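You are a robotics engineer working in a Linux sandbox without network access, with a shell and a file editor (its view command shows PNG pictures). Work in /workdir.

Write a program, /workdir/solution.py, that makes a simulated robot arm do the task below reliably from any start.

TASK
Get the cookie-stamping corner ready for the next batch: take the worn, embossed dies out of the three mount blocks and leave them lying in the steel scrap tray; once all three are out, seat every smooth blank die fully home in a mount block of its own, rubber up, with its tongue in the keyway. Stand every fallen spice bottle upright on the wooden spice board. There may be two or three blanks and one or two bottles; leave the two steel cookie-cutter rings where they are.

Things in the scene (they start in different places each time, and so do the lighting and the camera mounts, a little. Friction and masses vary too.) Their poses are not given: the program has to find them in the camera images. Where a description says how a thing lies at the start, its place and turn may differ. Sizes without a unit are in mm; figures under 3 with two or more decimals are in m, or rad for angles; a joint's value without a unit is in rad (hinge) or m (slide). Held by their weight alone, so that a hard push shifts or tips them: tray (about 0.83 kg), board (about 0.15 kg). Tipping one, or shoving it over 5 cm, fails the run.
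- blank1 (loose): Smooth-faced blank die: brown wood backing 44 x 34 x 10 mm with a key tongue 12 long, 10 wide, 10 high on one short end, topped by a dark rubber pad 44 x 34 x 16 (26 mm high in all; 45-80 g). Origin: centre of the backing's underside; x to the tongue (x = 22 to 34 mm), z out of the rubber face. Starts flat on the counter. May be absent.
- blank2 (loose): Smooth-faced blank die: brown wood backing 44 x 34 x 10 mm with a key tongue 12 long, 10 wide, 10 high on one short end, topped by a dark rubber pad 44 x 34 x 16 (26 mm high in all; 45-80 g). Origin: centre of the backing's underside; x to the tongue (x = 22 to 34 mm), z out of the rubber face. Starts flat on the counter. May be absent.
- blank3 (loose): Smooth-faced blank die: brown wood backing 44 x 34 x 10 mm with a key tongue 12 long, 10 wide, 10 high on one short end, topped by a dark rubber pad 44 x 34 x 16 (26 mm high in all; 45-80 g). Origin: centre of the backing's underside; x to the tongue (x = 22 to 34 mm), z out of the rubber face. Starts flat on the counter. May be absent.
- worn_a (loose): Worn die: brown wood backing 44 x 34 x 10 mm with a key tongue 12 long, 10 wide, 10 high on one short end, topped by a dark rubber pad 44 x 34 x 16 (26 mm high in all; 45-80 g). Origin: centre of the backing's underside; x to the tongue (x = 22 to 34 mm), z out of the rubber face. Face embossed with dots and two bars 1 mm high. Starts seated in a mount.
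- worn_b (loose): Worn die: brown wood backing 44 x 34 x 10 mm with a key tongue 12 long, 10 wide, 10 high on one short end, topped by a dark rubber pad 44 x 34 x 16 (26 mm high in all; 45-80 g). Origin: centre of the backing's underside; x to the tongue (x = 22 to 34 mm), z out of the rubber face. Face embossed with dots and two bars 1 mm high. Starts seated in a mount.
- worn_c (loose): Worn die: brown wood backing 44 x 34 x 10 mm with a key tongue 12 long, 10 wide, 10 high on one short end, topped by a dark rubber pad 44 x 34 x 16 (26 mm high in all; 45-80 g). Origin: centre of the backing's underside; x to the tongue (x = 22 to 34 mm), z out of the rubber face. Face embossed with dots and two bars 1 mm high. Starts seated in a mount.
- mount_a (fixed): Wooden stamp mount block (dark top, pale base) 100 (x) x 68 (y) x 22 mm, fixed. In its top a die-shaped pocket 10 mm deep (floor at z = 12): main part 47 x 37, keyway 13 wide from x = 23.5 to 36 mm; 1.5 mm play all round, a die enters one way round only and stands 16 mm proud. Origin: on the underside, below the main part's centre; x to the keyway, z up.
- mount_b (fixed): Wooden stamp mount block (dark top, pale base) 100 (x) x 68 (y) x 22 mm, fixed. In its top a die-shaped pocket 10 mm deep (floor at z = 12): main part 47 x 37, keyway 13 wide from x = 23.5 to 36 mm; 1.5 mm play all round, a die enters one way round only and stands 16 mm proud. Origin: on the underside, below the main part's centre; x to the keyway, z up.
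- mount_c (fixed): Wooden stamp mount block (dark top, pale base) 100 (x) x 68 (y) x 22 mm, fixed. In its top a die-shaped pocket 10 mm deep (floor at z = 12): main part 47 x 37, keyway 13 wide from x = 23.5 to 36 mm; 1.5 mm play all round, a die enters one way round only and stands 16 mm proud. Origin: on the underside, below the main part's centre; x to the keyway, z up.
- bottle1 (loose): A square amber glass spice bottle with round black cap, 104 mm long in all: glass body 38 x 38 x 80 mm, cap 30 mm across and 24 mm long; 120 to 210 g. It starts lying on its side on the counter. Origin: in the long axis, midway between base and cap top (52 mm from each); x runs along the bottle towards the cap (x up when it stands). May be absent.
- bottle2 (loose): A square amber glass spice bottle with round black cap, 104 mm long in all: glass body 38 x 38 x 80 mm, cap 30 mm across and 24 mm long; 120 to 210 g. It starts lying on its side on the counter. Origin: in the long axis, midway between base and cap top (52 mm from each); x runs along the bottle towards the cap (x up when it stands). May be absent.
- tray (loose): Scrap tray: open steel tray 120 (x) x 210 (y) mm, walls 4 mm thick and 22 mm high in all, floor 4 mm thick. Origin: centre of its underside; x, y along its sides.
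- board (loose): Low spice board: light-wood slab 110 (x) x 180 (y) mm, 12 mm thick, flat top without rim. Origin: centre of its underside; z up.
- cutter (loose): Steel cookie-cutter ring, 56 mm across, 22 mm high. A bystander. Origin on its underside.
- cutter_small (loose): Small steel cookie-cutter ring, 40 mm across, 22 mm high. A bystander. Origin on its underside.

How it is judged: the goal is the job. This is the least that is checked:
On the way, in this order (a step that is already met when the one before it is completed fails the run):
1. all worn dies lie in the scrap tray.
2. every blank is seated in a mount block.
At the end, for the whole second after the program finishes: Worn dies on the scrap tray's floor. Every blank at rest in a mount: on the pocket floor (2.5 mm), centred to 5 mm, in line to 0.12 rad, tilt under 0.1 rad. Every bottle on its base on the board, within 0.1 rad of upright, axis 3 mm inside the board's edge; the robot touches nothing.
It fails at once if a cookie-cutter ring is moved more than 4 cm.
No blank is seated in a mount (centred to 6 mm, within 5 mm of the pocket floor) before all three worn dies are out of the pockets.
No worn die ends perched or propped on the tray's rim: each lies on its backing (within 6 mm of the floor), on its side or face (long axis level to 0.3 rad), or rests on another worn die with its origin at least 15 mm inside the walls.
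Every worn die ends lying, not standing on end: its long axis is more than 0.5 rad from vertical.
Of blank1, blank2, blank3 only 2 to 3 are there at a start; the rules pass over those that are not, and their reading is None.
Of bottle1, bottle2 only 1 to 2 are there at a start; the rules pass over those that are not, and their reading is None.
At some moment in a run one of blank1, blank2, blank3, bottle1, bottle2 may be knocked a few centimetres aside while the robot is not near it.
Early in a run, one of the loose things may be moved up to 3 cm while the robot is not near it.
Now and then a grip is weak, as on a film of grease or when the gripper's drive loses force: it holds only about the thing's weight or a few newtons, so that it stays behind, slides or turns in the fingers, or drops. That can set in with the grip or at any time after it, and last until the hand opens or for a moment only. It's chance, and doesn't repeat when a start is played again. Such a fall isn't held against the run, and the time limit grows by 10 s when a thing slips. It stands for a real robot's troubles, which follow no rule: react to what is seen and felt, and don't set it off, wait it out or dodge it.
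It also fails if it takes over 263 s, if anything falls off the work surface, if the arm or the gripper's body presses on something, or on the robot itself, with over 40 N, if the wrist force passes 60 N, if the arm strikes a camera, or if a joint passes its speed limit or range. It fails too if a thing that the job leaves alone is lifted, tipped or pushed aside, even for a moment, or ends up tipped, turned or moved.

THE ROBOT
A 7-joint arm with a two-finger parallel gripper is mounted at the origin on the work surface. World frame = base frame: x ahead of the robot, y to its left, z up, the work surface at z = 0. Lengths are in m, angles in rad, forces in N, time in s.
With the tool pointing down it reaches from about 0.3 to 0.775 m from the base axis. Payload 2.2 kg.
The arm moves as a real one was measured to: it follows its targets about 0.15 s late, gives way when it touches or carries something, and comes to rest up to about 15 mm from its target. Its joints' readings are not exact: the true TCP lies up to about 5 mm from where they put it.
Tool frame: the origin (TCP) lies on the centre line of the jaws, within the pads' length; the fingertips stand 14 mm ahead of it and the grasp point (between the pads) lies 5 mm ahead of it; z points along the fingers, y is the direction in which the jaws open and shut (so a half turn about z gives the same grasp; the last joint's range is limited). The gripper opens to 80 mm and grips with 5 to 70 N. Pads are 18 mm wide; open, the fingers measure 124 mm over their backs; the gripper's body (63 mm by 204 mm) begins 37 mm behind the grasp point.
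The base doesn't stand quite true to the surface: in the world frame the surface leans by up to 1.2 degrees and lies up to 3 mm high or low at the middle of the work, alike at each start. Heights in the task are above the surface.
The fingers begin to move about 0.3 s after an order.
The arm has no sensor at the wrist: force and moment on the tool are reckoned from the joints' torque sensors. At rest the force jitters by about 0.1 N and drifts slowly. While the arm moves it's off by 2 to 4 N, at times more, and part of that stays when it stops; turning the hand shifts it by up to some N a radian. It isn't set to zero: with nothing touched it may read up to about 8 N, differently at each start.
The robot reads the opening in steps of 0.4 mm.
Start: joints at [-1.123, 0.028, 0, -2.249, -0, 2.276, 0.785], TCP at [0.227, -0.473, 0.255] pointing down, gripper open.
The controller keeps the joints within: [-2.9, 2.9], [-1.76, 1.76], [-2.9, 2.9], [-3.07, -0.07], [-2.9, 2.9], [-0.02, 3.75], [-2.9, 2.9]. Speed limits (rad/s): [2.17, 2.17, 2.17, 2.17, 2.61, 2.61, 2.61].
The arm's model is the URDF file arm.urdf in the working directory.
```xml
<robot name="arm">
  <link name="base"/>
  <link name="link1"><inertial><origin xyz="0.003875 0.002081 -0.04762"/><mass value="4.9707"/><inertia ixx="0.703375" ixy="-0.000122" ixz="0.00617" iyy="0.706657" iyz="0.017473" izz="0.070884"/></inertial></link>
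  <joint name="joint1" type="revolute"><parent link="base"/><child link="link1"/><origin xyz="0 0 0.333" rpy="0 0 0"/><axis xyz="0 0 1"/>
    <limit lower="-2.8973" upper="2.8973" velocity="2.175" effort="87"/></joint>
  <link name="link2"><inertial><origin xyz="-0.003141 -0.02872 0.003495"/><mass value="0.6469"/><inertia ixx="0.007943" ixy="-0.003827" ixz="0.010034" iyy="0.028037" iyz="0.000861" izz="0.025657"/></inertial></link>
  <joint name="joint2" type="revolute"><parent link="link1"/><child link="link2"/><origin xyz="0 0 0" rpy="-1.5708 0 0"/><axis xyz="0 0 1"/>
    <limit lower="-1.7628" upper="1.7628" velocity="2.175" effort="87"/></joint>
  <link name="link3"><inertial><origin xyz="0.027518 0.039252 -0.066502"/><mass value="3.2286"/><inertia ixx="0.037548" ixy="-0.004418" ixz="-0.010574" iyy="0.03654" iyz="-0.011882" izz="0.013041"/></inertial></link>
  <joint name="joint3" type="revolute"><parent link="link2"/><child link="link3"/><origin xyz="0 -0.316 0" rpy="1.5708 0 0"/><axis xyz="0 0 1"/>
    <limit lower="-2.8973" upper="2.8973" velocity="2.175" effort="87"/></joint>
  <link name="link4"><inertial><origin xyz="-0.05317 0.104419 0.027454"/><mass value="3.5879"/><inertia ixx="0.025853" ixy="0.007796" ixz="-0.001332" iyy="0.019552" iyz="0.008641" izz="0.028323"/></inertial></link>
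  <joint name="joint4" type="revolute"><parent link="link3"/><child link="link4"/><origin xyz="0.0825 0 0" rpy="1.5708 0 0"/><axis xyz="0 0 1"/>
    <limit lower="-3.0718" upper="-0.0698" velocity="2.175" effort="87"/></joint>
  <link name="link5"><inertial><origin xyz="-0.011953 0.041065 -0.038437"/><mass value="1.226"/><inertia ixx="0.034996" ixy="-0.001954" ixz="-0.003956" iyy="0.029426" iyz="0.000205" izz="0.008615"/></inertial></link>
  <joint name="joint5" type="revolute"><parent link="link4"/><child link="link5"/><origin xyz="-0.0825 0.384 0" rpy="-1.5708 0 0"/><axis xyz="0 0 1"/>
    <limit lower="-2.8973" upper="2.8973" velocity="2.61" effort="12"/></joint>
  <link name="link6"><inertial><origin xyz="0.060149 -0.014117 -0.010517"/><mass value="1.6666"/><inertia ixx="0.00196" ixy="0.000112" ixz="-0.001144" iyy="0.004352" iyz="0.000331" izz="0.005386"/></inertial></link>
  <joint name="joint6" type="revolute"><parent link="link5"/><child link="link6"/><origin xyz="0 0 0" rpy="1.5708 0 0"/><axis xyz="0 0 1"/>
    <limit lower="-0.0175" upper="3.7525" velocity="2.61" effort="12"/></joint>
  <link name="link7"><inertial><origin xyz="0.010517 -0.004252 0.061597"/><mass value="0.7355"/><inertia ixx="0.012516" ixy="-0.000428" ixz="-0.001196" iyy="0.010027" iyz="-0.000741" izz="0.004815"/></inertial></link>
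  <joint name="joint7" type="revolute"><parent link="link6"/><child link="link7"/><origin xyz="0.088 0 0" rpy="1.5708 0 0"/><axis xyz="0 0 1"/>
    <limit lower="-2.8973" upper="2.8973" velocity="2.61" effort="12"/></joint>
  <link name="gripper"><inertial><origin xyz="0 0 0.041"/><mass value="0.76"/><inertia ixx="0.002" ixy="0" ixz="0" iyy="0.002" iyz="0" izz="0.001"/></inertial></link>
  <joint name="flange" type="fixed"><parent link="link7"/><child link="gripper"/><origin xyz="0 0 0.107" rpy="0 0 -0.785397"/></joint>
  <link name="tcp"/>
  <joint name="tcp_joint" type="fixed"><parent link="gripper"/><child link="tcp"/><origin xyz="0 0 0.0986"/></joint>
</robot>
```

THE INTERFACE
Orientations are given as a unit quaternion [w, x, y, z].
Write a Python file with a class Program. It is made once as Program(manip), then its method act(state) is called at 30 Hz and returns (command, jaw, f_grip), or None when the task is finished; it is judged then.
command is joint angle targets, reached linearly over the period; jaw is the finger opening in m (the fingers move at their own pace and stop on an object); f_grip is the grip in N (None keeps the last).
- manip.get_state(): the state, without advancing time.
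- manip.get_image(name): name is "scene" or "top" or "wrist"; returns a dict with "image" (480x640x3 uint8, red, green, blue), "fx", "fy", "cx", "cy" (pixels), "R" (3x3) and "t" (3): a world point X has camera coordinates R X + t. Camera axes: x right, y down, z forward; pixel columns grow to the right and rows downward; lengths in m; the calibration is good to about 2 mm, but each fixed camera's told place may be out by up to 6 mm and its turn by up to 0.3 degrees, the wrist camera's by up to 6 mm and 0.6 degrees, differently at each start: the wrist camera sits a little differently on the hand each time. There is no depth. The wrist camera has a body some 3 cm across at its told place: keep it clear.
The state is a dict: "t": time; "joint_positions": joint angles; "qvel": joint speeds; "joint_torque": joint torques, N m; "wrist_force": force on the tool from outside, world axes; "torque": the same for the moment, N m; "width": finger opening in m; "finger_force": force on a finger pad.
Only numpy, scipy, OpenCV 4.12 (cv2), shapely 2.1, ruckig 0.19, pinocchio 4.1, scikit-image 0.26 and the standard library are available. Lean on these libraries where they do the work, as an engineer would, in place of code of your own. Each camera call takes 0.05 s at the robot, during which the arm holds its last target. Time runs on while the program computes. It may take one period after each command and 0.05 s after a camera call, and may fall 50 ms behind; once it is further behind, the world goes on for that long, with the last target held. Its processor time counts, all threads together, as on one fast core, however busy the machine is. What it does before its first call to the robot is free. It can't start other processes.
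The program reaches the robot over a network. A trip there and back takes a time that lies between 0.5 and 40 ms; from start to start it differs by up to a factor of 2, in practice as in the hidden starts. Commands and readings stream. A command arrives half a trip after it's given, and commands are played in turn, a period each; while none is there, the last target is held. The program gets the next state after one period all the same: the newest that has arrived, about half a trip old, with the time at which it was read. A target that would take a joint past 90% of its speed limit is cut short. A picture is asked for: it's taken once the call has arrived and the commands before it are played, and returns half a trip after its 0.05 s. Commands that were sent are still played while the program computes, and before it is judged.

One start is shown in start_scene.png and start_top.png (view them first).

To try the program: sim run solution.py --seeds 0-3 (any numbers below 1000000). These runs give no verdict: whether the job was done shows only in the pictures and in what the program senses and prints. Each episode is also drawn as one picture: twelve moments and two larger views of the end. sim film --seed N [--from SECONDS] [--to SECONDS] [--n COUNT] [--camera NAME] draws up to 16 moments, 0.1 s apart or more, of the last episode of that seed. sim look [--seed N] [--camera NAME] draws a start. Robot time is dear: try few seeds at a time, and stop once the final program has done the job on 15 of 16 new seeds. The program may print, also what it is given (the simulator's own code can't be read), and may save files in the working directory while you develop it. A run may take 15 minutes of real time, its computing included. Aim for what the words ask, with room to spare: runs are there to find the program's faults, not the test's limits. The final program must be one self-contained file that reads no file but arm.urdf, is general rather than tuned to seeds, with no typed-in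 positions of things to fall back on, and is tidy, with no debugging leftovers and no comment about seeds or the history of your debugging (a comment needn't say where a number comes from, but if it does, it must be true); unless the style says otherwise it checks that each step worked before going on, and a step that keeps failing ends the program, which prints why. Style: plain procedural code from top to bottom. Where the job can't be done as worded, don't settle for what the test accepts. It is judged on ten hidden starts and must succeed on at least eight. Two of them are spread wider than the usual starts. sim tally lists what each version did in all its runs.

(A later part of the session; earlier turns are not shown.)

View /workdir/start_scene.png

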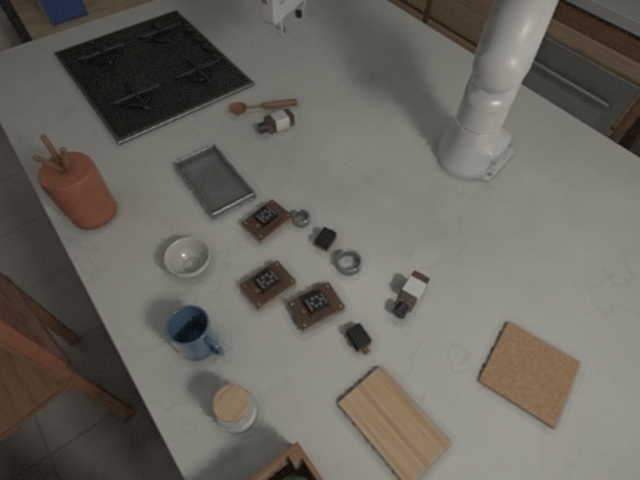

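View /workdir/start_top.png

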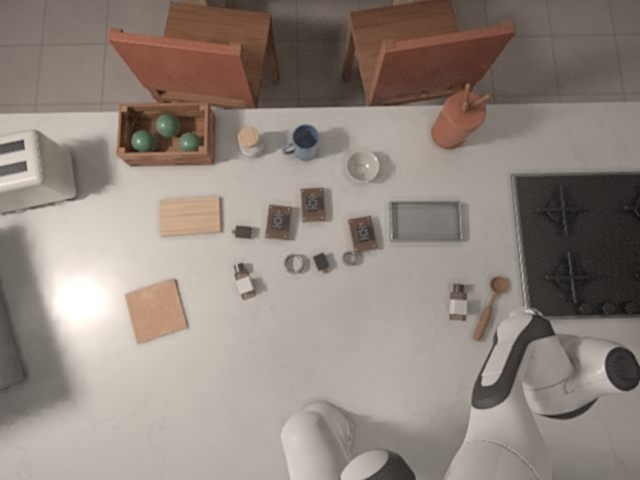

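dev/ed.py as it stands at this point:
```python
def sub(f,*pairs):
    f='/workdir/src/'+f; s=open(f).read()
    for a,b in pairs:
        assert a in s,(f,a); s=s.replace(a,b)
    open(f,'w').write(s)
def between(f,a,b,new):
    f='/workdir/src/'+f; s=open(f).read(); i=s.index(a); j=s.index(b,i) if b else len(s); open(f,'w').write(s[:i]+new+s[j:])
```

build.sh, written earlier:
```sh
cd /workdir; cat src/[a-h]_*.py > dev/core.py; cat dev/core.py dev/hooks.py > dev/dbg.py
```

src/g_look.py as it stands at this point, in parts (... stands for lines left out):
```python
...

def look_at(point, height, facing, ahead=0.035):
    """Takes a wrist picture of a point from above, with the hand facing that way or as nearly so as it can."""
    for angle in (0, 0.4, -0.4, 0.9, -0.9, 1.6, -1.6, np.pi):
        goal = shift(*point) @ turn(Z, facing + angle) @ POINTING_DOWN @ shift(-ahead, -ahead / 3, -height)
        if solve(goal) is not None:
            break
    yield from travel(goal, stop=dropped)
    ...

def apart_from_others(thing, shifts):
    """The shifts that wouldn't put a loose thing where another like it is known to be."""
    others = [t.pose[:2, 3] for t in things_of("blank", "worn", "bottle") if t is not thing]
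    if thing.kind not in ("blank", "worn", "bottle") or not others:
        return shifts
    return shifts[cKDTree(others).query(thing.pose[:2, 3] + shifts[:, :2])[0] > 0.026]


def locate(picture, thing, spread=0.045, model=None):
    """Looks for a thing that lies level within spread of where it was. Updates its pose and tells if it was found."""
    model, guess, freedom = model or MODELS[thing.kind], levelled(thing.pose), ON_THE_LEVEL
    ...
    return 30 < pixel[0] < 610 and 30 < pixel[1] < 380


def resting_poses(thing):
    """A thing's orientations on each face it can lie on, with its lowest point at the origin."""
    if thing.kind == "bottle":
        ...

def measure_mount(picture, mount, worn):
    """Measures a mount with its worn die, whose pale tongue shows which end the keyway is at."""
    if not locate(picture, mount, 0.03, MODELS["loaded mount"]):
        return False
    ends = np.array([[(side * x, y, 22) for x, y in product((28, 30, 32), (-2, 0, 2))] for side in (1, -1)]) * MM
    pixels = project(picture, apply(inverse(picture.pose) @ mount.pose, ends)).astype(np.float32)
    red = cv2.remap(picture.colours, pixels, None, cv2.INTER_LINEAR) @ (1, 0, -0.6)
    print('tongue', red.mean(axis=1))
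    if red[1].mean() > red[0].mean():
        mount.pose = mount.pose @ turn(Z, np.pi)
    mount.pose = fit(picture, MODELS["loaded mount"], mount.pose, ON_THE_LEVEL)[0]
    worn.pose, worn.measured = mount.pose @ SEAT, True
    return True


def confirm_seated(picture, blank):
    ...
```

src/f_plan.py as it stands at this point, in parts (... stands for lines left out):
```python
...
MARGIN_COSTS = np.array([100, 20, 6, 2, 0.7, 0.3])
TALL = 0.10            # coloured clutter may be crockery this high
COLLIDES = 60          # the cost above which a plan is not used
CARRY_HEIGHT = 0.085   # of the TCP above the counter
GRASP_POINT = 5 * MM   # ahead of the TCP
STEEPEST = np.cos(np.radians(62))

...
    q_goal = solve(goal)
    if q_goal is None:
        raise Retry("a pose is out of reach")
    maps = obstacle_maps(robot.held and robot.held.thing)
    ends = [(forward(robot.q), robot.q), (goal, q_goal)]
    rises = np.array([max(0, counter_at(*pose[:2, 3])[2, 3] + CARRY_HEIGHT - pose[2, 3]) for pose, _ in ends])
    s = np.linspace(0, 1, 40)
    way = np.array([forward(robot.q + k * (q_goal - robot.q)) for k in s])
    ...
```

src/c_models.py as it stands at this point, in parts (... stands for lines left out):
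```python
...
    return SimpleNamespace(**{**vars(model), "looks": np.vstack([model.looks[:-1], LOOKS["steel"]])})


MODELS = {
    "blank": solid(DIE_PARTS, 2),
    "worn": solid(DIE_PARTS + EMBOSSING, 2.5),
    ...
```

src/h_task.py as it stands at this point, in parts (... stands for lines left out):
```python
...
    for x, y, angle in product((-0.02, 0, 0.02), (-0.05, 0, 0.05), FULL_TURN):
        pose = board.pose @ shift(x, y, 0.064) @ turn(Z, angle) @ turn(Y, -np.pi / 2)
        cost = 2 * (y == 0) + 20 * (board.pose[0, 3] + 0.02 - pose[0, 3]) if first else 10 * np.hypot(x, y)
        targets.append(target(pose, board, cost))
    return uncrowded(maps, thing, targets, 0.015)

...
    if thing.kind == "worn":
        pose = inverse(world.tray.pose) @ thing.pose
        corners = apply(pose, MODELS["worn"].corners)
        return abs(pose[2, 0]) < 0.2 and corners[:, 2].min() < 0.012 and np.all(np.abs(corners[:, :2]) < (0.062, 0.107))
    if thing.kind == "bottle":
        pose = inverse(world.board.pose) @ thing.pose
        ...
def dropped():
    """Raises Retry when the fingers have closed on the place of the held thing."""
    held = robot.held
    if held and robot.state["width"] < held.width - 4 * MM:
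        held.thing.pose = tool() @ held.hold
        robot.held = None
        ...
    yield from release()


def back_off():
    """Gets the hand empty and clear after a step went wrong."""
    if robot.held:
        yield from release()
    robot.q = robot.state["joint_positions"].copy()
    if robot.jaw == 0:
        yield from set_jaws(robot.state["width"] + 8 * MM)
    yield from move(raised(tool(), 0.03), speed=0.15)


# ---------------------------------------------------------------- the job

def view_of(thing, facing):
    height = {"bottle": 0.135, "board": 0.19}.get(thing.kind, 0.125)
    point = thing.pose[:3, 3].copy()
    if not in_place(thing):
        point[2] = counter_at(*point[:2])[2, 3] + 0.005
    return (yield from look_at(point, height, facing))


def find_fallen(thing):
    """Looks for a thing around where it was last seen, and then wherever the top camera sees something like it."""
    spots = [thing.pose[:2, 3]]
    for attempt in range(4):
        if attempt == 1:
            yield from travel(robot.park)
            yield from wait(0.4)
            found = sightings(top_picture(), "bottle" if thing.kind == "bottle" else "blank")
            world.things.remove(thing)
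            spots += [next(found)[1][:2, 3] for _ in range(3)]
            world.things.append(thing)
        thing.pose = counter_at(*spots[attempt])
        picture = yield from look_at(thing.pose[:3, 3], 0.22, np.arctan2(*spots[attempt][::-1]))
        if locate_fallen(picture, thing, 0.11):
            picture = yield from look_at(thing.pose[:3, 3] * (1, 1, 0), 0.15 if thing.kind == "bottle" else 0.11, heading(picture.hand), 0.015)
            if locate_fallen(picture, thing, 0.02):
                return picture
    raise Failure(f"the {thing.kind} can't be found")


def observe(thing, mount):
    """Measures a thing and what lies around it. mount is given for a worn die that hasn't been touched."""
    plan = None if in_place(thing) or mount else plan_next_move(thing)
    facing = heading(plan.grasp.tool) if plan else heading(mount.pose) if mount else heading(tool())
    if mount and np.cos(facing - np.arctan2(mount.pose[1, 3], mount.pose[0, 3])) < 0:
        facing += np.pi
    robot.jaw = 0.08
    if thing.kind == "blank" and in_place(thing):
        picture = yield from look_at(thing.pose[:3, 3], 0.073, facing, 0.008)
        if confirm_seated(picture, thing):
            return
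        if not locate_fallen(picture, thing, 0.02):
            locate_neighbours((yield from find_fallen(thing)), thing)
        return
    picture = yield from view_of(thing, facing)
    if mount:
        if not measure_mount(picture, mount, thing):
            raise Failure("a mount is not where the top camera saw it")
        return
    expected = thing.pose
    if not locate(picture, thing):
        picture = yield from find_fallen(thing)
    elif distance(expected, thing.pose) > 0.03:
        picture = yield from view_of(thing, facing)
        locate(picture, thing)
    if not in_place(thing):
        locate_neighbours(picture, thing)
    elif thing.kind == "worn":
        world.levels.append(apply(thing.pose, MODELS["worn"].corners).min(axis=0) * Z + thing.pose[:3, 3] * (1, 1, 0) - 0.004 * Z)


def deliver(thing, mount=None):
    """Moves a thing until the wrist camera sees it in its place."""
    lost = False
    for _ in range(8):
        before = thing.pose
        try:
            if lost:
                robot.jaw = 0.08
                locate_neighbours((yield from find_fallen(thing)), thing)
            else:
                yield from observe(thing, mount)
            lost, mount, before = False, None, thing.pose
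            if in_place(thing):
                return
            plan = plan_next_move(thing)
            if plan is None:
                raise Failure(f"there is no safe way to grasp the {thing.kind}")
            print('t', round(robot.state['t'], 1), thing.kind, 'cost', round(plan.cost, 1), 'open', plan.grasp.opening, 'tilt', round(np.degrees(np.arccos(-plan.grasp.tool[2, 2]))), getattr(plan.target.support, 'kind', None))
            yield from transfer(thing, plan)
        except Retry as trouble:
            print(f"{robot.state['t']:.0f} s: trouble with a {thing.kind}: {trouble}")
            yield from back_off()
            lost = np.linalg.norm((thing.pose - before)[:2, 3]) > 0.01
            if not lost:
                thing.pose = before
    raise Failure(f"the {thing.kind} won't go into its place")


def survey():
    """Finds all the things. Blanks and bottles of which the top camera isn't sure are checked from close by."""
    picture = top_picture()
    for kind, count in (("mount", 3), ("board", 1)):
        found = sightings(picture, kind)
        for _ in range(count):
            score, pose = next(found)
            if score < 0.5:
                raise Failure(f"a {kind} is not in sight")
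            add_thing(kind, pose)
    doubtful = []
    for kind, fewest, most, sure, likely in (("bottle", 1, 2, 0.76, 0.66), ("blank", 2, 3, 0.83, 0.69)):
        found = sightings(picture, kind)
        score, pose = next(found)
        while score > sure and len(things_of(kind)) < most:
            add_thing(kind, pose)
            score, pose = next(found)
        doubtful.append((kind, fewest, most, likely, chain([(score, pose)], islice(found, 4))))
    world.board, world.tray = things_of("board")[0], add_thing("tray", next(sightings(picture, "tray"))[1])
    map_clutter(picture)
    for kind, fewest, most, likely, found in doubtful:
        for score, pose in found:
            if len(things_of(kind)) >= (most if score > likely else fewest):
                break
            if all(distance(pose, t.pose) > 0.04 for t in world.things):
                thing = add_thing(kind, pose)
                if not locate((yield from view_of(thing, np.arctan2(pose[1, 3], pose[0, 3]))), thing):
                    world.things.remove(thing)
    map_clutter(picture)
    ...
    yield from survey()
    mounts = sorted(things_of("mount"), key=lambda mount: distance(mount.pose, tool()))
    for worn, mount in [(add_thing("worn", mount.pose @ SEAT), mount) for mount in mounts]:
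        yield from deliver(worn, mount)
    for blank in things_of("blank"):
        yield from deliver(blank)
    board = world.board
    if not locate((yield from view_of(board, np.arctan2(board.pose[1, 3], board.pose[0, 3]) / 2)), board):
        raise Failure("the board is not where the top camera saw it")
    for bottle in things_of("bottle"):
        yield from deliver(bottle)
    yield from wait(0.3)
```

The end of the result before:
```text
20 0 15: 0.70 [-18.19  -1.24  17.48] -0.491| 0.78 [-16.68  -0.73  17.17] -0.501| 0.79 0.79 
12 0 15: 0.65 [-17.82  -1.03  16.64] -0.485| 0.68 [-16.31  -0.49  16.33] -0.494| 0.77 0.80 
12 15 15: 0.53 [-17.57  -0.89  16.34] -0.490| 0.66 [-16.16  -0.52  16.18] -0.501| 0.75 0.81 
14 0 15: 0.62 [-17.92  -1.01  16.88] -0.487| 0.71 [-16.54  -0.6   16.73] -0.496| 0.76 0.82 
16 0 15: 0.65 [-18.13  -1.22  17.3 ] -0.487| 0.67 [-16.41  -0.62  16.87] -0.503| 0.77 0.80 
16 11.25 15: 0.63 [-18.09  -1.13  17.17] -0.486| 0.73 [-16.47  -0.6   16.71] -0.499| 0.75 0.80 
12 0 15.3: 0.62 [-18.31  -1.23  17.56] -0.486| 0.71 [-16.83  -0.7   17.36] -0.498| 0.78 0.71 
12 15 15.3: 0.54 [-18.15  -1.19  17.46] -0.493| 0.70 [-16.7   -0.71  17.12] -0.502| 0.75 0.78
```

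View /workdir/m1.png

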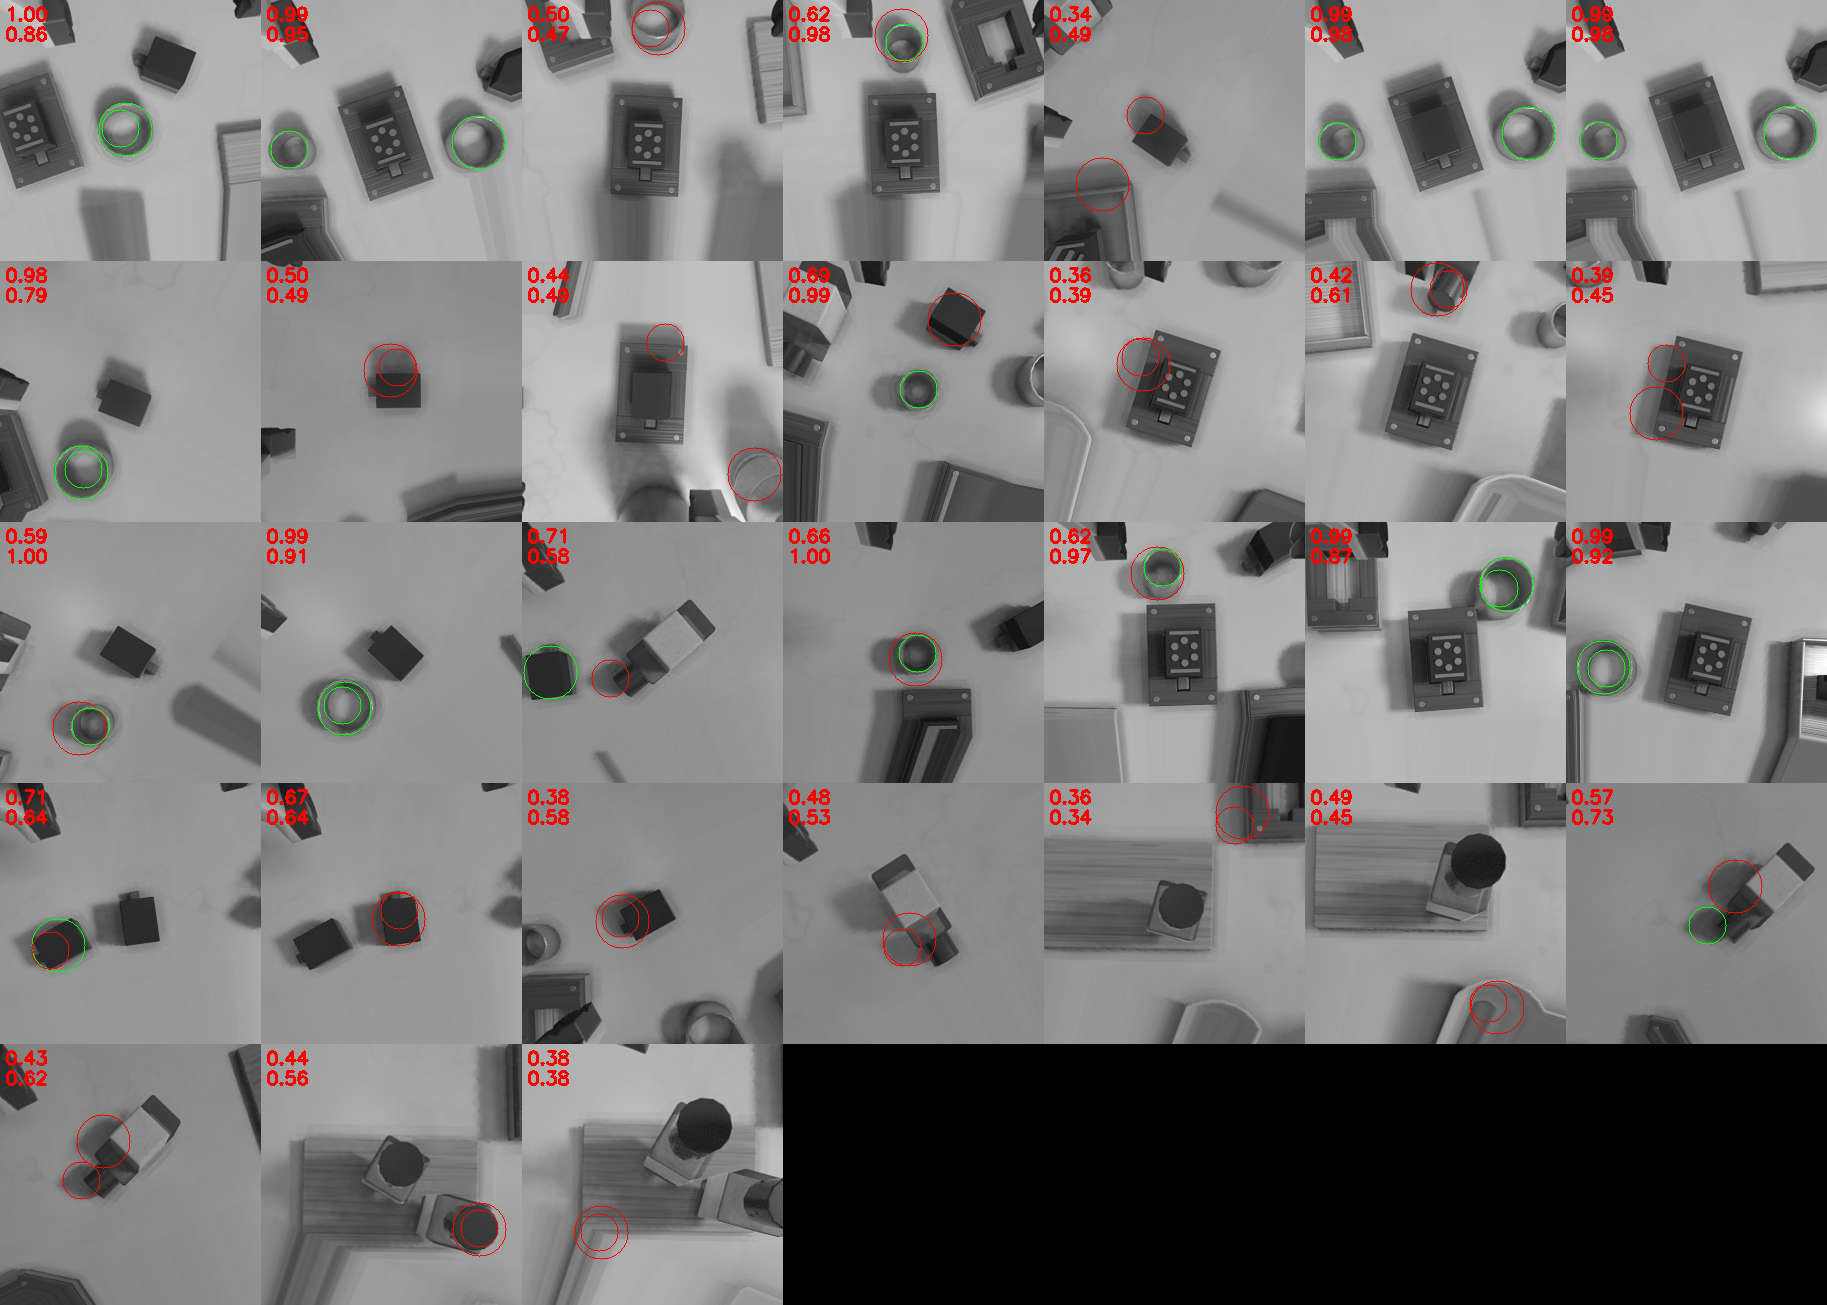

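```bash
cd /workdir/dev; python - <<'EOF'
from ed import *
between('g_look.py','def locate(','def resting_poses','''def locate(picture, thing, model=None):
    """Looks for a thing that lies level, first where it was and then further off. Updates its pose and tells if it was found."""
    model, guess, freedom = model or MODELS[thing.kind], levelled(thing.pose), ON_THE_LEVEL
    if thing.kind == "tray":   # its edges are too vague to give its height
        guess[2, 3], freedom = counter_at(*guess[:2, 3])[2, 3], ON_THE_LEVEL * (1, 1, 0.05, 0.3, 0.3, 1)
    angles, farthest = (FULL_TURN, 0.084) if thing.kind in MOVABLE else (np.linspace(-0.2, 0.2, 7), 0.048)
    pose, score = fit(picture, model, guess, freedom) if thing.measured else (guess, 0)
    for spread in (0.021, farthest):
        if score < GOOD_FIT[thing.kind] + 0.15:
            guesses = search(picture, model, spun(guess, angles), apart_from_others(thing, grid(spread, 0.003)))
            pose, score = max((pose, score), best_fit(picture, model, guesses, freedom), key=lambda result: result[1])
    if thing.kind == "tray":   # its walls show as several lines side by side, and a fit can catch on the wrong one
        pose, score = best_fit(picture, model, [shift(*step) @ pose for step in grid(0.004, 0.004)], freedom)
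    note(picture, thing.kind, model, pose, score)
    if score < GOOD_FIT[thing.kind]:
        return False
    thing.pose, thing.measured = pose, True
    return True


def note_level(thing, support=0.0):
    """Takes the height of the counter from a thing that lies flat on a support of the given thickness."""
    lowest = apply(thing.pose, MODELS[thing.kind].corners)[:, 2].min() - support
    if abs(lowest - counter_at(*thing.pose[:2, 3])[2, 3]) < (0.009 if len(world.levels) > 3 else 0.02):
        world.levels.append((*thing.pose[:2, 3], lowest))


def locate_neighbours(picture, thing):
    """Brings up to date the loose things, rings included, that the fingers could meet beside a thing."""
    for other in things_of("blank", "bottle"):
        pixel = project(picture, apply(inverse(picture.pose), other.pose[:3, 3]))
        if other is not thing and not in_place(other) and 20 < pixel[0] < 620 and 20 < pixel[1] < 400:
            locate(picture, other)
    locate_rings(picture, counter_at(*thing.pose[:2, 3]))


def circle_scores(picture, clear, cells, contrast):
    """For each ring, how much of a circle of its size shows around each of the 1 mm cells. Hidden arcs are left in doubt."""
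    pixels = project(picture, apply(inverse(picture.pose), cells)).astype(np.float32)
    slopes = slopes_of(np.log(cv2.remap(picture.colours, pixels, None, cv2.INTER_LINEAR, borderMode=cv2.BORDER_REPLICATE)).mean(axis=2))
    clear = cv2.remap(clear, pixels, None, cv2.INTER_NEAREST) > 0
    scores = np.zeros((2, *clear.shape))
    for angle in np.arange(32) * np.pi / 16:
        c, s = np.cos(angle), np.sin(angle)
        radial = np.abs(slopes[0] * c + slopes[1] * s) - 1.5 * np.abs(slopes[1] * c - slopes[0] * s)
        strength = np.where(clear, cv2.dilate(np.clip((radial - 0.01) / contrast, 0, 1), np.ones((3, 3))), 0.4)
        scores += [np.roll(strength, (round(-radius * c), round(-radius * s)), axis=(0, 1)) for radius in (27, 19)]
    return scores / 32


def locate_rings(picture, centre):
    """Finds the cutter rings around a place by the circles of their rims and feet."""
    clear = np.ones((480, 640), np.uint8)
    known = [(MODELS[t.kind], t.pose) for t in world.things if t.kind not in RINGS and distance(t.pose, centre) < 0.25]
    for model, pose in known + picture.blockers:
        for corners in model.parts:
            cv2.fillConvexPoly(clear, cv2.convexHull(np.int32(project(picture, apply(inverse(picture.pose) @ pose, corners)))), 0)
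    clear = cv2.erode(clear, np.ones((7, 7)))
    cells = apply(centre, grid(0.13, MM)).reshape(261, 261, 3)
    scores = 0.7 * circle_scores(picture, clear, cells + 0.0215 * Z, 0.035) + 0.3 * circle_scores(picture, clear, cells, 0.02)
    free = np.abs(cells - centre[:3, 3]).max(axis=2) < 0.103
    for kind, score in zip(RINGS, scores):
        score = cv2.GaussianBlur(score, (0, 0), 0.8) * free
        cell = np.unravel_index(score.argmax(), score.shape)
        note(picture, kind, MODELS[kind], shift(*cells[cell]), score[cell])
        if score[cell] > 0.8:
            world.things = [t for t in world.things if t.kind != kind]
            add_thing(kind, shift(*cells[cell]))
            free &= np.linalg.norm(cells - cells[cell], axis=2) > 0.04


''')
sub('g_look.py',('locate(picture, mount, 0.03, MODELS','locate(picture, mount, MODELS'),('things_of("blank", "worn", "bottle")','things_of(*MOVABLE)'),('not in ("blank", "worn", "bottle")','not in MOVABLE'),
("    worn.pose, worn.measured = mount.pose @ SEAT, True\n","    worn.pose, worn.measured = mount.pose @ SEAT, True\n    note_level(mount)\n"),
("    print('tongue', red.mean(axis=1))\n",""),
('''    for angle in (0, 0.4,''','''    maps = obstacle_maps(robot.held and robot.held.thing)
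    for angle in (0, 0.4,'''),
('''        if solve(goal) is not None:''','''        goal = raised(goal, max(0, depth_below(maps.solid[-1], goal[None], finger_points(0.08)).max() + 0.018))
        if solve(goal) is not None:'''))
sub('c_models.py',("MODELS = {",'MOVABLE = ("blank", "worn", "bottle")\nRINGS = ("ring", "small ring")\nMODELS = {'))
sub('f_plan.py',("CARRY_HEIGHT = 0.085   # of the TCP above the counter","CARRY_HEIGHT = 0.085   # of the TCP above the counter\nBOTTLE_HEIGHT = 0.125  # enough for a bottle that swings down in the fingers"),
("    rises = np.array([max(0, counter_at(*pose[:2, 3])[2, 3] + CARRY_HEIGHT","    height = BOTTLE_HEIGHT if robot.held and robot.held.thing.kind == \"bottle\" else CARRY_HEIGHT\n    rises = np.array([max(0, counter_at(*pose[:2, 3])[2, 3] + height"))
sub('h_task.py',("held.width - 4 * MM","held.width - 12 * MM"),
("        targets.append(target(pose, board, cost))","        cost += sum(40 * max(0, 0.09 - distance(t.pose, pose)) for t in things_of(\"bottle\") if t is not thing)\n        targets.append(target(pose, board, cost))"),
("return abs(pose[2, 0]) < 0.2 and corners","return np.abs(pose[2, 1:3]).max() > np.cos(0.2) and corners"),
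)
between('h_task.py','def back_off','def survey','''def back_off():
    """Gets the hand empty and clear after a step went wrong."""
    yield from wait(0.3, touching=True)
    yield from move(tool(), touching=True)
    if robot.held:
        try:
            if distance(tool() @ robot.held.hold, robot.held.thing.pose) > 0.015:
                yield from put_aside()
            yield from release()
        except Retry:
            robot.held = None
    if robot.jaw == 0:
        yield from set_jaws(robot.state["width"] + 8 * MM)
    yield from move(raised(tool(), 0.03), speed=0.15)


# ---------------------------------------------------------------- the job

def bearing(pose):
    return np.arctan2(pose[1, 3], pose[0, 3])


def view_of(thing, facing):
    robot.jaw = 0.08
    height = {"bottle": 0.14, "board": 0.19}.get(thing.kind, 0.13)
    return (yield from look_at(counter_at(*thing.pose[:2, 3])[:3, 3], height, facing))


def close_view_of(thing, facing):
    """A slanting view from close by, which shows how high a thing lies."""
    robot.jaw = 0.08
    centre = apply(thing.pose, MODELS[thing.kind].corners).mean(axis=0) if thing.kind != "bottle" else thing.pose[:3, 3]
    return (yield from look_at(centre, 0.11 if thing.kind == "bottle" else 0.075, facing, 0.012))


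def find_fallen(thing):
    """Looks for a thing around where it was last seen, and then wherever the top camera sees something like it."""
    robot.jaw = 0.08
    spots = [thing.pose]
    for attempt in range(4):
        if attempt == 1:
            yield from travel(robot.park)
            yield from wait(0.4)
            world.things.remove(thing)
            spots += [pose for _, pose in islice(sightings(top_picture(), "bottle" if thing.kind == "bottle" else "blank"), 3)]
            world.things.append(thing)
        thing.pose = counter_at(*spots[attempt][:2, 3])
        picture = yield from look_at(thing.pose[:3, 3], 0.22, bearing(thing.pose))
        if locate_fallen(picture, thing, 0.11):
            picture = yield from close_view_of(thing, heading(picture.hand))
            if locate_fallen(picture, thing, 0.02):
                return picture
    raise Failure(f"the {thing.kind} can't be found")


def check_placed(thing):
    """Measures a thing that has just been let go of in its place. Returns the picture, or None if it isn't there."""
    picture = yield from close_view_of(thing, heading(tool()))
    if thing.kind == "blank":
        found = confirm_seated(picture, thing)
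    else:
        pose, score = fit(picture, against_anything(MODELS[thing.kind]), levelled(thing.pose), ON_THE_LEVEL)
        note(picture, 'placed', MODELS[thing.kind], pose, score)
        found = score > 0.68
        if found:
            thing.pose = pose
    return picture if found or locate_fallen(picture, thing, 0.02) else None


def check_loose(thing):
    """Measures a thing that is yet to be picked up, with the hand turned for the grasp. Returns the picture or None."""
    plan = plan_next_move(thing)
    facing = heading(plan.grasp.tool) if plan else bearing(thing.pose)
    for _ in range(2):
        expected = thing.pose
        picture = yield from view_of(thing, facing)
        if not locate(picture, thing):
            return None
        if distance(expected, thing.pose) < 0.03:
            break
    note_level(thing)
    return picture


def deliver(thing, measured=False):
    """Moves a thing until the wrist camera sees it in its place."""
    lost = False
    for _ in range(8):
        before = thing.pose
        try:
            if not measured:
                picture = None if lost else (yield from check_placed(thing) if in_place(thing) else check_loose(thing))
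                picture = picture or (yield from find_fallen(thing))
                if in_place(thing):
                    return
                locate_neighbours(picture, thing)
            lost, measured, before = False, False, thing.pose
            plan = plan_next_move(thing)
            if plan is None:
                raise Retry("there is no safe way to grasp it")
            print('t', round(robot.state['t'], 1), thing.kind, 'cost', round(plan.cost, 1), 'open', round(plan.grasp.opening, 3), 'tilt', round(np.degrees(np.arccos(-plan.grasp.tool[2, 2]))), getattr(plan.target.support, 'kind', None))
            yield from transfer(thing, plan)
        except Retry as trouble:
            print(f"{robot.state['t']:.0f} s: trouble with a {thing.kind}: {trouble}")
            yield from back_off()
            lost = np.linalg.norm((thing.pose - before)[:2, 3]) > 0.01
            if not lost:
                thing.pose = before
    raise Failure(f"the {thing.kind} won't go into its place")


def scrap(worn, mount):
    """Takes a worn die out of its mount, measuring the mount on the way."""
    outward = heading(mount.pose) + np.pi * (np.cos(heading(mount.pose) - bearing(mount.pose)) < 0)
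    for facing in (outward, bearing(mount.pose) + 0.5):
        if measure_mount((yield from view_of(mount, facing)), mount, worn):
            yield from deliver(worn, measured=True)
            note_level(worn, 0.004)
            return
    raise Failure("a mount is not where the top camera saw it")


''')
sub('h_task.py',("yield from deliver(worn, mount)","yield from scrap(worn, mount)"),("np.arctan2(pose[1, 3], pose[0, 3]))), thing)","bearing(pose))), thing)"),
("np.arctan2(board.pose[1, 3], board.pose[0, 3]) / 2","bearing(board.pose) / 2"),
('''    for bottle in things_of("bottle"):''','''    note_level(board)
    for bottle in things_of("bottle"):'''))
EOF
cd ..; sh dev/build.sh; sim run dev/dbg.py --seeds 4-6 | grep -v 'ring 0\.[567]'
```

```text
seed 4: ran (114.04 s, 10.65 s of it while the program computed)
  peaks (forces smoothed over 0.04 s; joint_speed as a share of its limit): {'wrist_N': 5.75, 'joint_speed': 0.68}
  printed:
    found ['mount', 'mount', 'mount', 'board', 'bottle', 'bottle', 'blank', 'blank', 'tray']
        #2 mount 0.75 [ 5.70e+02 -2.25e+01 -2.00e-01]
    t 6.5 worn cost 1.1 open 0.048 tilt 0 tray
        #3 hold 0.75 [-1.  -0.   0.5 -0.2 -0.4 -2.8]
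        #3 hold 0.74 [-0.7 -0.2  1.2 -0.4 31.5  1.5]
        #3 tray 0.56 [ 5.690e+02  4.023e+02 -5.000e-01]
        #4 hold 0.77 [-0.3 -0.1  0.3 -0.1  0.4 -2.9]
        #4 hold 0.76 [-0.  -0.   0.1 -0.2  9.6 -4. ]
    set -2.5 [-1.3 -1.5 -0.7]
    set -2.7 [-3.1 -2.   3.3]
        #5 placed 0.91 [5.723e+02 3.445e+02 4.000e-01]
        #6 mount 0.77 [529.1  97.9  -0.6]
    t 19.9 worn cost 1.6 open 0.048 tilt 0 tray
        #7 hold 0.85 [-1.4 -0.2  1.6 -0.2  1.  -2.2]
        #7 tray 0.55 [568.9 403.8  -3.4]
        #8 hold 0.83 [ 0.2  0.1 -0.2 -0.2  1.   0.7]
        #8 hold 0.81 [ 0.7  0.1 -0.5 -0.1 18.5 -0.5]
    set 0.3 [-2.4 -1.1  2.4]
        #9 placed 0.96 [5.569e+02 4.577e+02 1.000e-01]
        #10 mount 0.80 [666.  186.   -1.7]
    t 32.9 worn cost 6.4 open 0.048 tilt 1 tray
        #11 hold 0.79 [-1.  -0.   0.3 -0.   0.9  0.5]
        #11 hold 0.78 [-0.8  0.   0.1 -0.2  2.2  0.9]
        #11 tray 0.61 [568.3 398.8  -3.6]
        #12 hold 0.77 [ 0.1  0.1 -0.1 -0.1  1.1  2. ]
        #12 hold 0.79 [ 0.3  0.1 -0.2 -0.1  5.1  1.8]
    set 0.9 [-3.2  3.4  1.5]
        #13 placed 0.92 [576.1 398.1   0.7]
        #14 blank 0.96 [ 347.5 -249.8    1.2]
    t 49.1 blank cost 0.4 open 0.048 tilt 0 mount
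        #15 hold 0.88 [ 2.1 -0.1  0.6  0.1  0.3 -6. ]
        #15 seat 0.75 [570.3 -23.1  -0.7]
    aligned [ 0.4  0.3 -0.1  0.1 -0.3 -0.3]
    pressed -0.5 [-4.1  3.4  2.7]
        #16 seated 0.97 [570.9 -24.6  11.4]
    rival 0.811600562725817
        #17 blank 0.88 [563.9 178.7  -0.8]
    t 62.2 blank cost 0.5 open 0.048 tilt 0 mount
        #18 hold 0.96 [-0.1 -0.1  1.8  0.1  0.2 -5.3]
        #18 seat 0.68 [665.9 185.4  -1.6]
    aligned [-0.2  0.5  0.5  1.6  0.4 -0.2]
    pressed -0.8 [-3.5 -1.1  0.7]
        #19 seated 0.74 [666.2 184.9  10.1]
    rival 0.75
        #20 board 1.00 [ 6.059e+02 -2.254e+02  2.000e-01]
        #21 bottle 0.75 [ 397.4 -364.1   17.3]
    t 80.4 bottle cost 2.1 open 0.052 tilt 30 board
        #22 hold 0.75 [-2.2 -1.  -1.9  0.1 -0.2  3.3]
        #22 hold 0.78 [-2.4 -1.1 -2.1 -0.  -7.8  3.6]
    set -3.1 [ 1.   1.2 -3.9]
    set -3.4 [-0.3  1.7  0.6]
        #23 placed 0.61 [ 632.  -177.1   60.4]
        #23 fallen bottle 0.63 [ 632.6 -176.6   62. ]
        #24 bottle 0.74 [421.2 367.   16.4]
    t 96.7 bottle cost 6.7 open 0.052 tilt 38 board
        #25 hold 0.66 [ 0.  -0.7  2.6  0.4 -0.2 -9. ]
        #25 hold 0.64 [-0.1 -0.7  2.8  0.4  3.4 -8.4]
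        #25 hold 0.64 [-0.1 -0.7  2.8  0.4  3.4 -8.4]
    set 2.5 [-0.2 -0.1  1.9]
        #26 placed 0.65 [ 604.  -274.4   61.2]
        #26 fallen bottle 0.81 [ 603.9 -274.6   60.6]
    done after 113 s
    saved data/run_226520138.pkl cam [ 0.     -0.     -0.0041]
seed 5: ran (110.72 s, 12.85 s of it while the program computed)
  peaks (forces smoothed over 0.04 s; joint_speed as a share of its limit): {'wrist_N': 10.16, 'joint_speed': 0.88}
  printed:
        #2 bottle 0.72 [353.1 298.8  15.5]
        #3 blank 0.32 [ 676.1 -109.8    0.7]
    found ['mount', 'mount', 'mount', 'board', 'blank', 'blank', 'tray', 'bottle']
        #4 mount 0.76 [611.1  -8.4   0. ]
    t 11.1 worn cost 1.1 open 0.048 tilt 0 tray
        #5 hold 0.79 [-0.8  0.  -0.4 -0.3 -1.5  5.5]
        #5 hold 0.79 [ -1.9  -0.1   0.3  -0.6 -25.4   5.8]
        #5 tray 0.52 [ 4.903e+02 -4.385e+02 -1.000e-01]
        #6 hold 0.75 [-0.1 -0.   0.1 -0.2 -1.1  1. ]
        #6 hold 0.75 [ -1.2  -0.2   0.9  -0.4 -26.4   0.2]
    set 4.6 [-0.8 -5.1  7.9]
        #7 placed 0.94 [ 479.7 -498.2    7.6]
        #8 mount 0.84 [ 5.466e+02 -1.072e+02  5.000e-01]
    t 24.1 worn cost 1.1 open 0.048 tilt 1 tray
        #9 hold 0.78 [-1.1 -0.2  1.  -0.3  0.3  5.8]
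        #9 hold 0.81 [ -1.1  -0.   -0.6  -0.2 -24.4   3.4]
        #9 tray 0.55 [ 496.4 -443.7    2.7]
        #10 hold 0.78 [-0.2  0.   0.2 -0.2 -0.2 -1.2]
        #10 hold 0.82 [  0.2   0.2  -1.7  -0.  -21.5  -1.4]
    set -0.5 [-1.1 -6.3  1. ]
        #11 placed 0.94 [ 492.2 -388.3    6.1]
        #12 mount 0.80 [568.9 252.1  -1.1]
    t 37.7 worn cost 11.0 open 0.058 tilt 1 tray
        #13 hold 0.69 [ 0.1  0.1  0.8 -0.3  0.6  7. ]
        #13 hold 0.76 [ 0.5  0.   0.8 -0.7 26.7  5.4]
        #13 hold 0.76 [ 0.4  0.   0.9 -0.5 22.2  7.8]
        #13 tray 0.79 [ 500.7 -434.6    2.6]
        #14 hold 0.74 [-0.   0.   0.  -0.3  0.7  2.5]
        #14 hold 0.80 [ 0.3  0.   0.1 -1.3 25.1  0.6]
    set 0.5 [-0.6 -5.8  3.1]
        #15 placed 0.89 [ 505.3 -437.7    7.1]
        #16 blank 0.99 [443.5  59.5   0.6]
    t 54.2 blank cost 0.3 open 0.048 tilt 0 mount
        #17 hold 0.87 [-1.9  0.4  1.2 -0.1 -0.3  4.3]
        #17 seat 0.85 [568.9 252.4  -2.3]
    aligned [-0.7  0.1 -0.6 -1.3  1.9  1.4]
    pressed 0.9 [ 3.1 -7.9  5. ]
        #18 seated 0.74 [569.1 251.   10.4]
    rival 0.6846780549454433
        #19 blank 0.97 [ 545.8 -222.5    2.4]
    t 71.7 blank cost 0.2 open 0.048 tilt 0 mount
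        #20 hold 0.83 [-1.5 -0.3  3.1 -0.1  0.4  5. ]
        #20 hold 0.84 [-0.8  0.2  2.5  0.3 29.   4. ]
        #20 seat 0.73 [ 5.464e+02 -1.064e+02  1.000e-01]
    aligned [ 0.2 -0.4 -0.1 -0.1 -0.8  1.9]
    pressed -1.6 [-1.3 -6.7  2.4]
        #21 seated 0.88 [ 547.9 -107.2   11.9]
    rival 0.7778628030274477
        #22 board 0.92 [580.3 416.2   0.6]
        #23 bottle 0.66 [365.9 263.2  17. ]
        #24 bottle 0.78 [365.3 262.3  15.7]
    t 88.0 bottle cost 1.9 open 0.052 tilt 30 board
        #25 hold 0.68 [-3.  -0.9  1.5 -0.1  0.1 -1.7]
        #25 hold 0.68 [-2.8 -0.9  2.1 -0.2 14.8 -1.1]
        #25 hold 0.68 [-2.8 -0.9  2.1 -0.2 14.8 -1.1]
    set -3.8 [  4.3 -10.9  -6.1]
    set -6.8 [  5.4 -11.4  -5.6]
        #26 placed 0.24 [584.7 416.7  56.2]
        #26 fallen bottle 0.47 [589.  417.9  62.3]
        #27 fallen bottle 0.84 [586.2 420.6  59.3]
        #28 fallen bottle 0.75 [584.7 421.   58.3]
    done after 109 s
    saved data/run_226516910.pkl cam [-0.0032 -0.0014 -0.0023]
seed 6: ran (176.19 s, 20.94 s of it while the program computed)
  peaks (forces smoothed over 0.04 s; joint_speed as a share of its limit): {'wrist_N': 12.96, 'joint_speed': 0.72}
  printed:
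    found ['mount', 'mount', 'mount', 'board', 'bottle', 'blank', 'blank', 'tray']
        #2 mount 0.84 [ 659.6 -207.4    1.3]
    t 6.2 worn cost 1.1 open 0.048 tilt 0 tray
        #3 hold 0.71 [-0.3 -0.  -0.  -0.3 -0.8  4.2]
        #3 hold 0.70 [-0.4 -0.  -0.  -0.6 -7.   4.6]
        #3 tray 0.55 [5.908e+02 3.747e+02 5.000e-01]
        #4 hold 0.69 [-0.1 -0.   0.1 -0.2 -1.   2.4]
        #4 hold 0.69 [ -0.2  -0.   -0.   -0.4 -10.7   1.3]
        #4 hold 0.69 [ -0.2  -0.   -0.   -0.4 -10.7   1.3]
    set -2.7 [-5.9  5.   1.3]
    set -2.9 [-7.5  4.2  5.7]
        #5 placed 0.92 [594.4 316.3   1. ]
        #6 mount 0.82 [ 5.664e+02  5.100e+00 -2.000e-01]
    t 21.8 worn cost 1.1 open 0.048 tilt 1 tray
        #7 hold 0.79 [-0.9 -0.1  0.9 -0.  -1.3  2. ]
        #7 hold 0.78 [ -0.9  -0.    0.3   0.  -14.4   1.8]
        #7 tray 0.63 [587.4 373.   -2.9]
        #8 hold 0.80 [ 0.2  0.  -0.4  0.1 -1.3 -0.5]
        #8 hold 0.79 [  0.1   0.1  -0.8   0.3 -15.   -1.5]
    set 0.4 [-7.3  3.4  4.8]
        #9 placed 0.95 [572.  428.5   0.9]
        #10 mount 0.77 [ 6.994e+02 -4.800e+00 -3.000e-01]
    t 34.6 worn cost 6.1 open 0.048 tilt 0 tray
        #11 hold 0.73 [-0.4 -0.   0.3 -0.  -0.6  3. ]
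        #11 hold 0.74 [-0.2 -0.1  0.3 -0.6 15.7  6.4]
        #11 tray 0.62 [596.6 374.5  -2.9]
        #12 hold 0.73 [-0.   0.   0.  -0.  -0.5  1.9]
        #12 hold 0.74 [ 0.2 -0.   0.  -0.4 16.1  4.4]
    set 0.2 [-6.2  2.5  2.7]
        #13 placed 0.92 [591.8 372.5   1.5]
        #14 blank 0.99 [538.3 -97.2  -0.7]
        #14 blank 0.97 [461.7 -75.9  -1.2]
    t 48.4 blank cost 0.2 open 0.048 tilt 0 mount
        #15 hold 0.84 [-2.7 -0.2  0.8  0.2  0.7 -3.4]
        #15 hold 0.84 [-2.2 -0.4  1.6  0.1 45.8  1.9]
        #15 seat 0.86 [565.9   5.3  -0.7]
    aligned [ 0.5  0.  -0.1 -0.4 -0.8 -0.9]
    pressed -1.5 [-8.5  4.9  2.5]
        #16 seated 0.62 [566.1   5.4  11. ]
    rival 0.8825973467466732
        #16 fallen blank 0.63 [571.6   3.1  15.4]
        #17 fallen blank 0.85 [568.7   2.4  17.7]
        #18 fallen blank 0.81 [568.    3.2  14.6]
        #18 ring 0.82 [553.   77.6  -1.3]
    t 66.2 blank cost 0.1 open 0.048 tilt 0 mount
        #19 hold 0.93 [-1.7 -0.1  4.8  0.1  0.2 -1.1]
        #19 seat 0.76 [565.9   5.4  -0.7]
    aligned [ 0.3  0.3  0.   0.1 -0.9 -0.1]
    pressed -1.5 [-6.9  5.5  3.2]
        #20 seated 0.57 [565.9   5.4  11.1]
    rival 0.7889942911936453
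        #20 fallen blank 0.74 [574.    3.   20.1]
        #20 ring 0.80 [552.   78.   -1.3]
    t 76.9 blank cost 0.1 open 0.048 tilt 2 mount
        #21 hold 0.70 [-3.7  0.3  2.2 -0.  -0.2  0.4]
        #21 hold 0.81 [-6.3  0.5  8.   0.1 14.1 -1.7]
        #21 seat 0.87 [567.    5.1  -0.7]
    aligned [ 0.2 -0.1 -1.  -0.9 -1.1  0.3]
    pressed 9.3 [-3.3 -1.7 13.1]
    nudged 9.4
        #22 hold 0.83 [ 0.3 -0.  -0.   0.1  0.6 -2.3]
        #22 hold 0.82 [ 0.4 -0.   0.1  0.1 12.9 -0.9]
        #22 seat 0.80 [567.1   5.1  -0.7]
    aligned [ 0.1 -0.3  0.3  0.2  0.1  1.5]
    pressed 9.4 [-3.6  0.2 14.2]
    nudged 9.4
        #23 hold 0.80 [ 0.   0.   0.1  0.1  0.6 -0.8]
        #23 hold 0.82 [ 0.3 -0.   0.1  0.  19.4  1.6]
        #23 seat 0.80 [567.    5.1  -0.7]
    aligned [-0.4 -0.5  0.1 -0.1  0.8 -1. ]
    pressed 9.3 [-2.1 -2.7 13. ]
    nudged 9.5
    the blank doesn't sit well in the hand, putting it aside
        #24 blank 0.79 [394.1  77.9  -2.4]
        #24 blank 1.00 [465.6 -75.3  -0.6]
    t 113.9 blank cost 0.3 open 0.048 tilt 0 mount
        #25 hold 0.82 [ 0.2 -0.4  1.1  0.1  0.5 -2.5]
        #25 hold 0.85 [ 0.3 -0.4  1.   0.   5.2 -1.7]
        #25 seat 0.88 [565.9   5.3  -0.8]
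    aligned [ 0.3  0.4 -0.1  0.1  0.5  0.3]
    pressed -1.9 [-6.9  4.   2.3]
        #26 seated 0.91 [566.6   4.5  10.3]
    rival 0.8583476359554387
        #27 blank 1.00 [461.6 -74.1   1.2]
    t 130.1 blank cost 0.3 open 0.048 tilt 0 mount
        #28 hold 0.88 [-1.7 -0.2  2.4  0.  -0.1 -2.5]
        #28 seat 0.84 [ 659.4 -207.3    0.7]
    aligned [ 0.5  0.8 -0.5  1.6  0.   0.6]
    pressed -0.4 [-6.1  5.1  0.6]
        #29 seated 0.85 [ 659.3 -208.3   12.4]
    rival 0.6971565881845736
        #30 board 0.81 [ 466.7 -408.3    0.7]
        #31 bottle 0.75 [459.  274.2  16.4]
    t 145.6 bottle cost 1.8 open 0.052 tilt 30 board
        #32 hold 0.69 [ 0.3 -0.2  1.4  0.  -0.7  5.1]
        #32 hold 0.78 [  0.4  -0.    0.6   0.8 -19.1   7.2]
        #32 hold 0.77 [  0.4  -0.1   0.8   0.2 -13.9   8.6]
    set 3.9 [-7.9  4.3  9.8]
        #33 placed 0.37 [ 468.6 -405.    67.4]
        #33 fallen bottle 0.42 [ 468.  -404.9   64.9]
        #34 fallen bottle 0.75 [ 470.1 -402.7   65.5]
        #35 fallen bottle 0.44 [ 469.6 -403.5   63.9]
        #37 fallen bottle 0.32 [ 268.2 -347.7   39.8]
        #38 fallen bottle 0.21 [ 237.9 -420.4   21.5]
        #39 fallen bottle 0.02 [529.  -95.6  50.9]
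    giving up after 174 s: the bottle can't be found
    saved data/run_226575005.pkl cam [ 0.0008 -0.0019  0.005 ]
seed 4 drawn, picture: /workdir/pics/film_8_4.png
seed 5 drawn, picture: /workdir/pics/film_8_5.png
seed 6 drawn, picture: /workdir/pics/film_8_6.png
3 run
```

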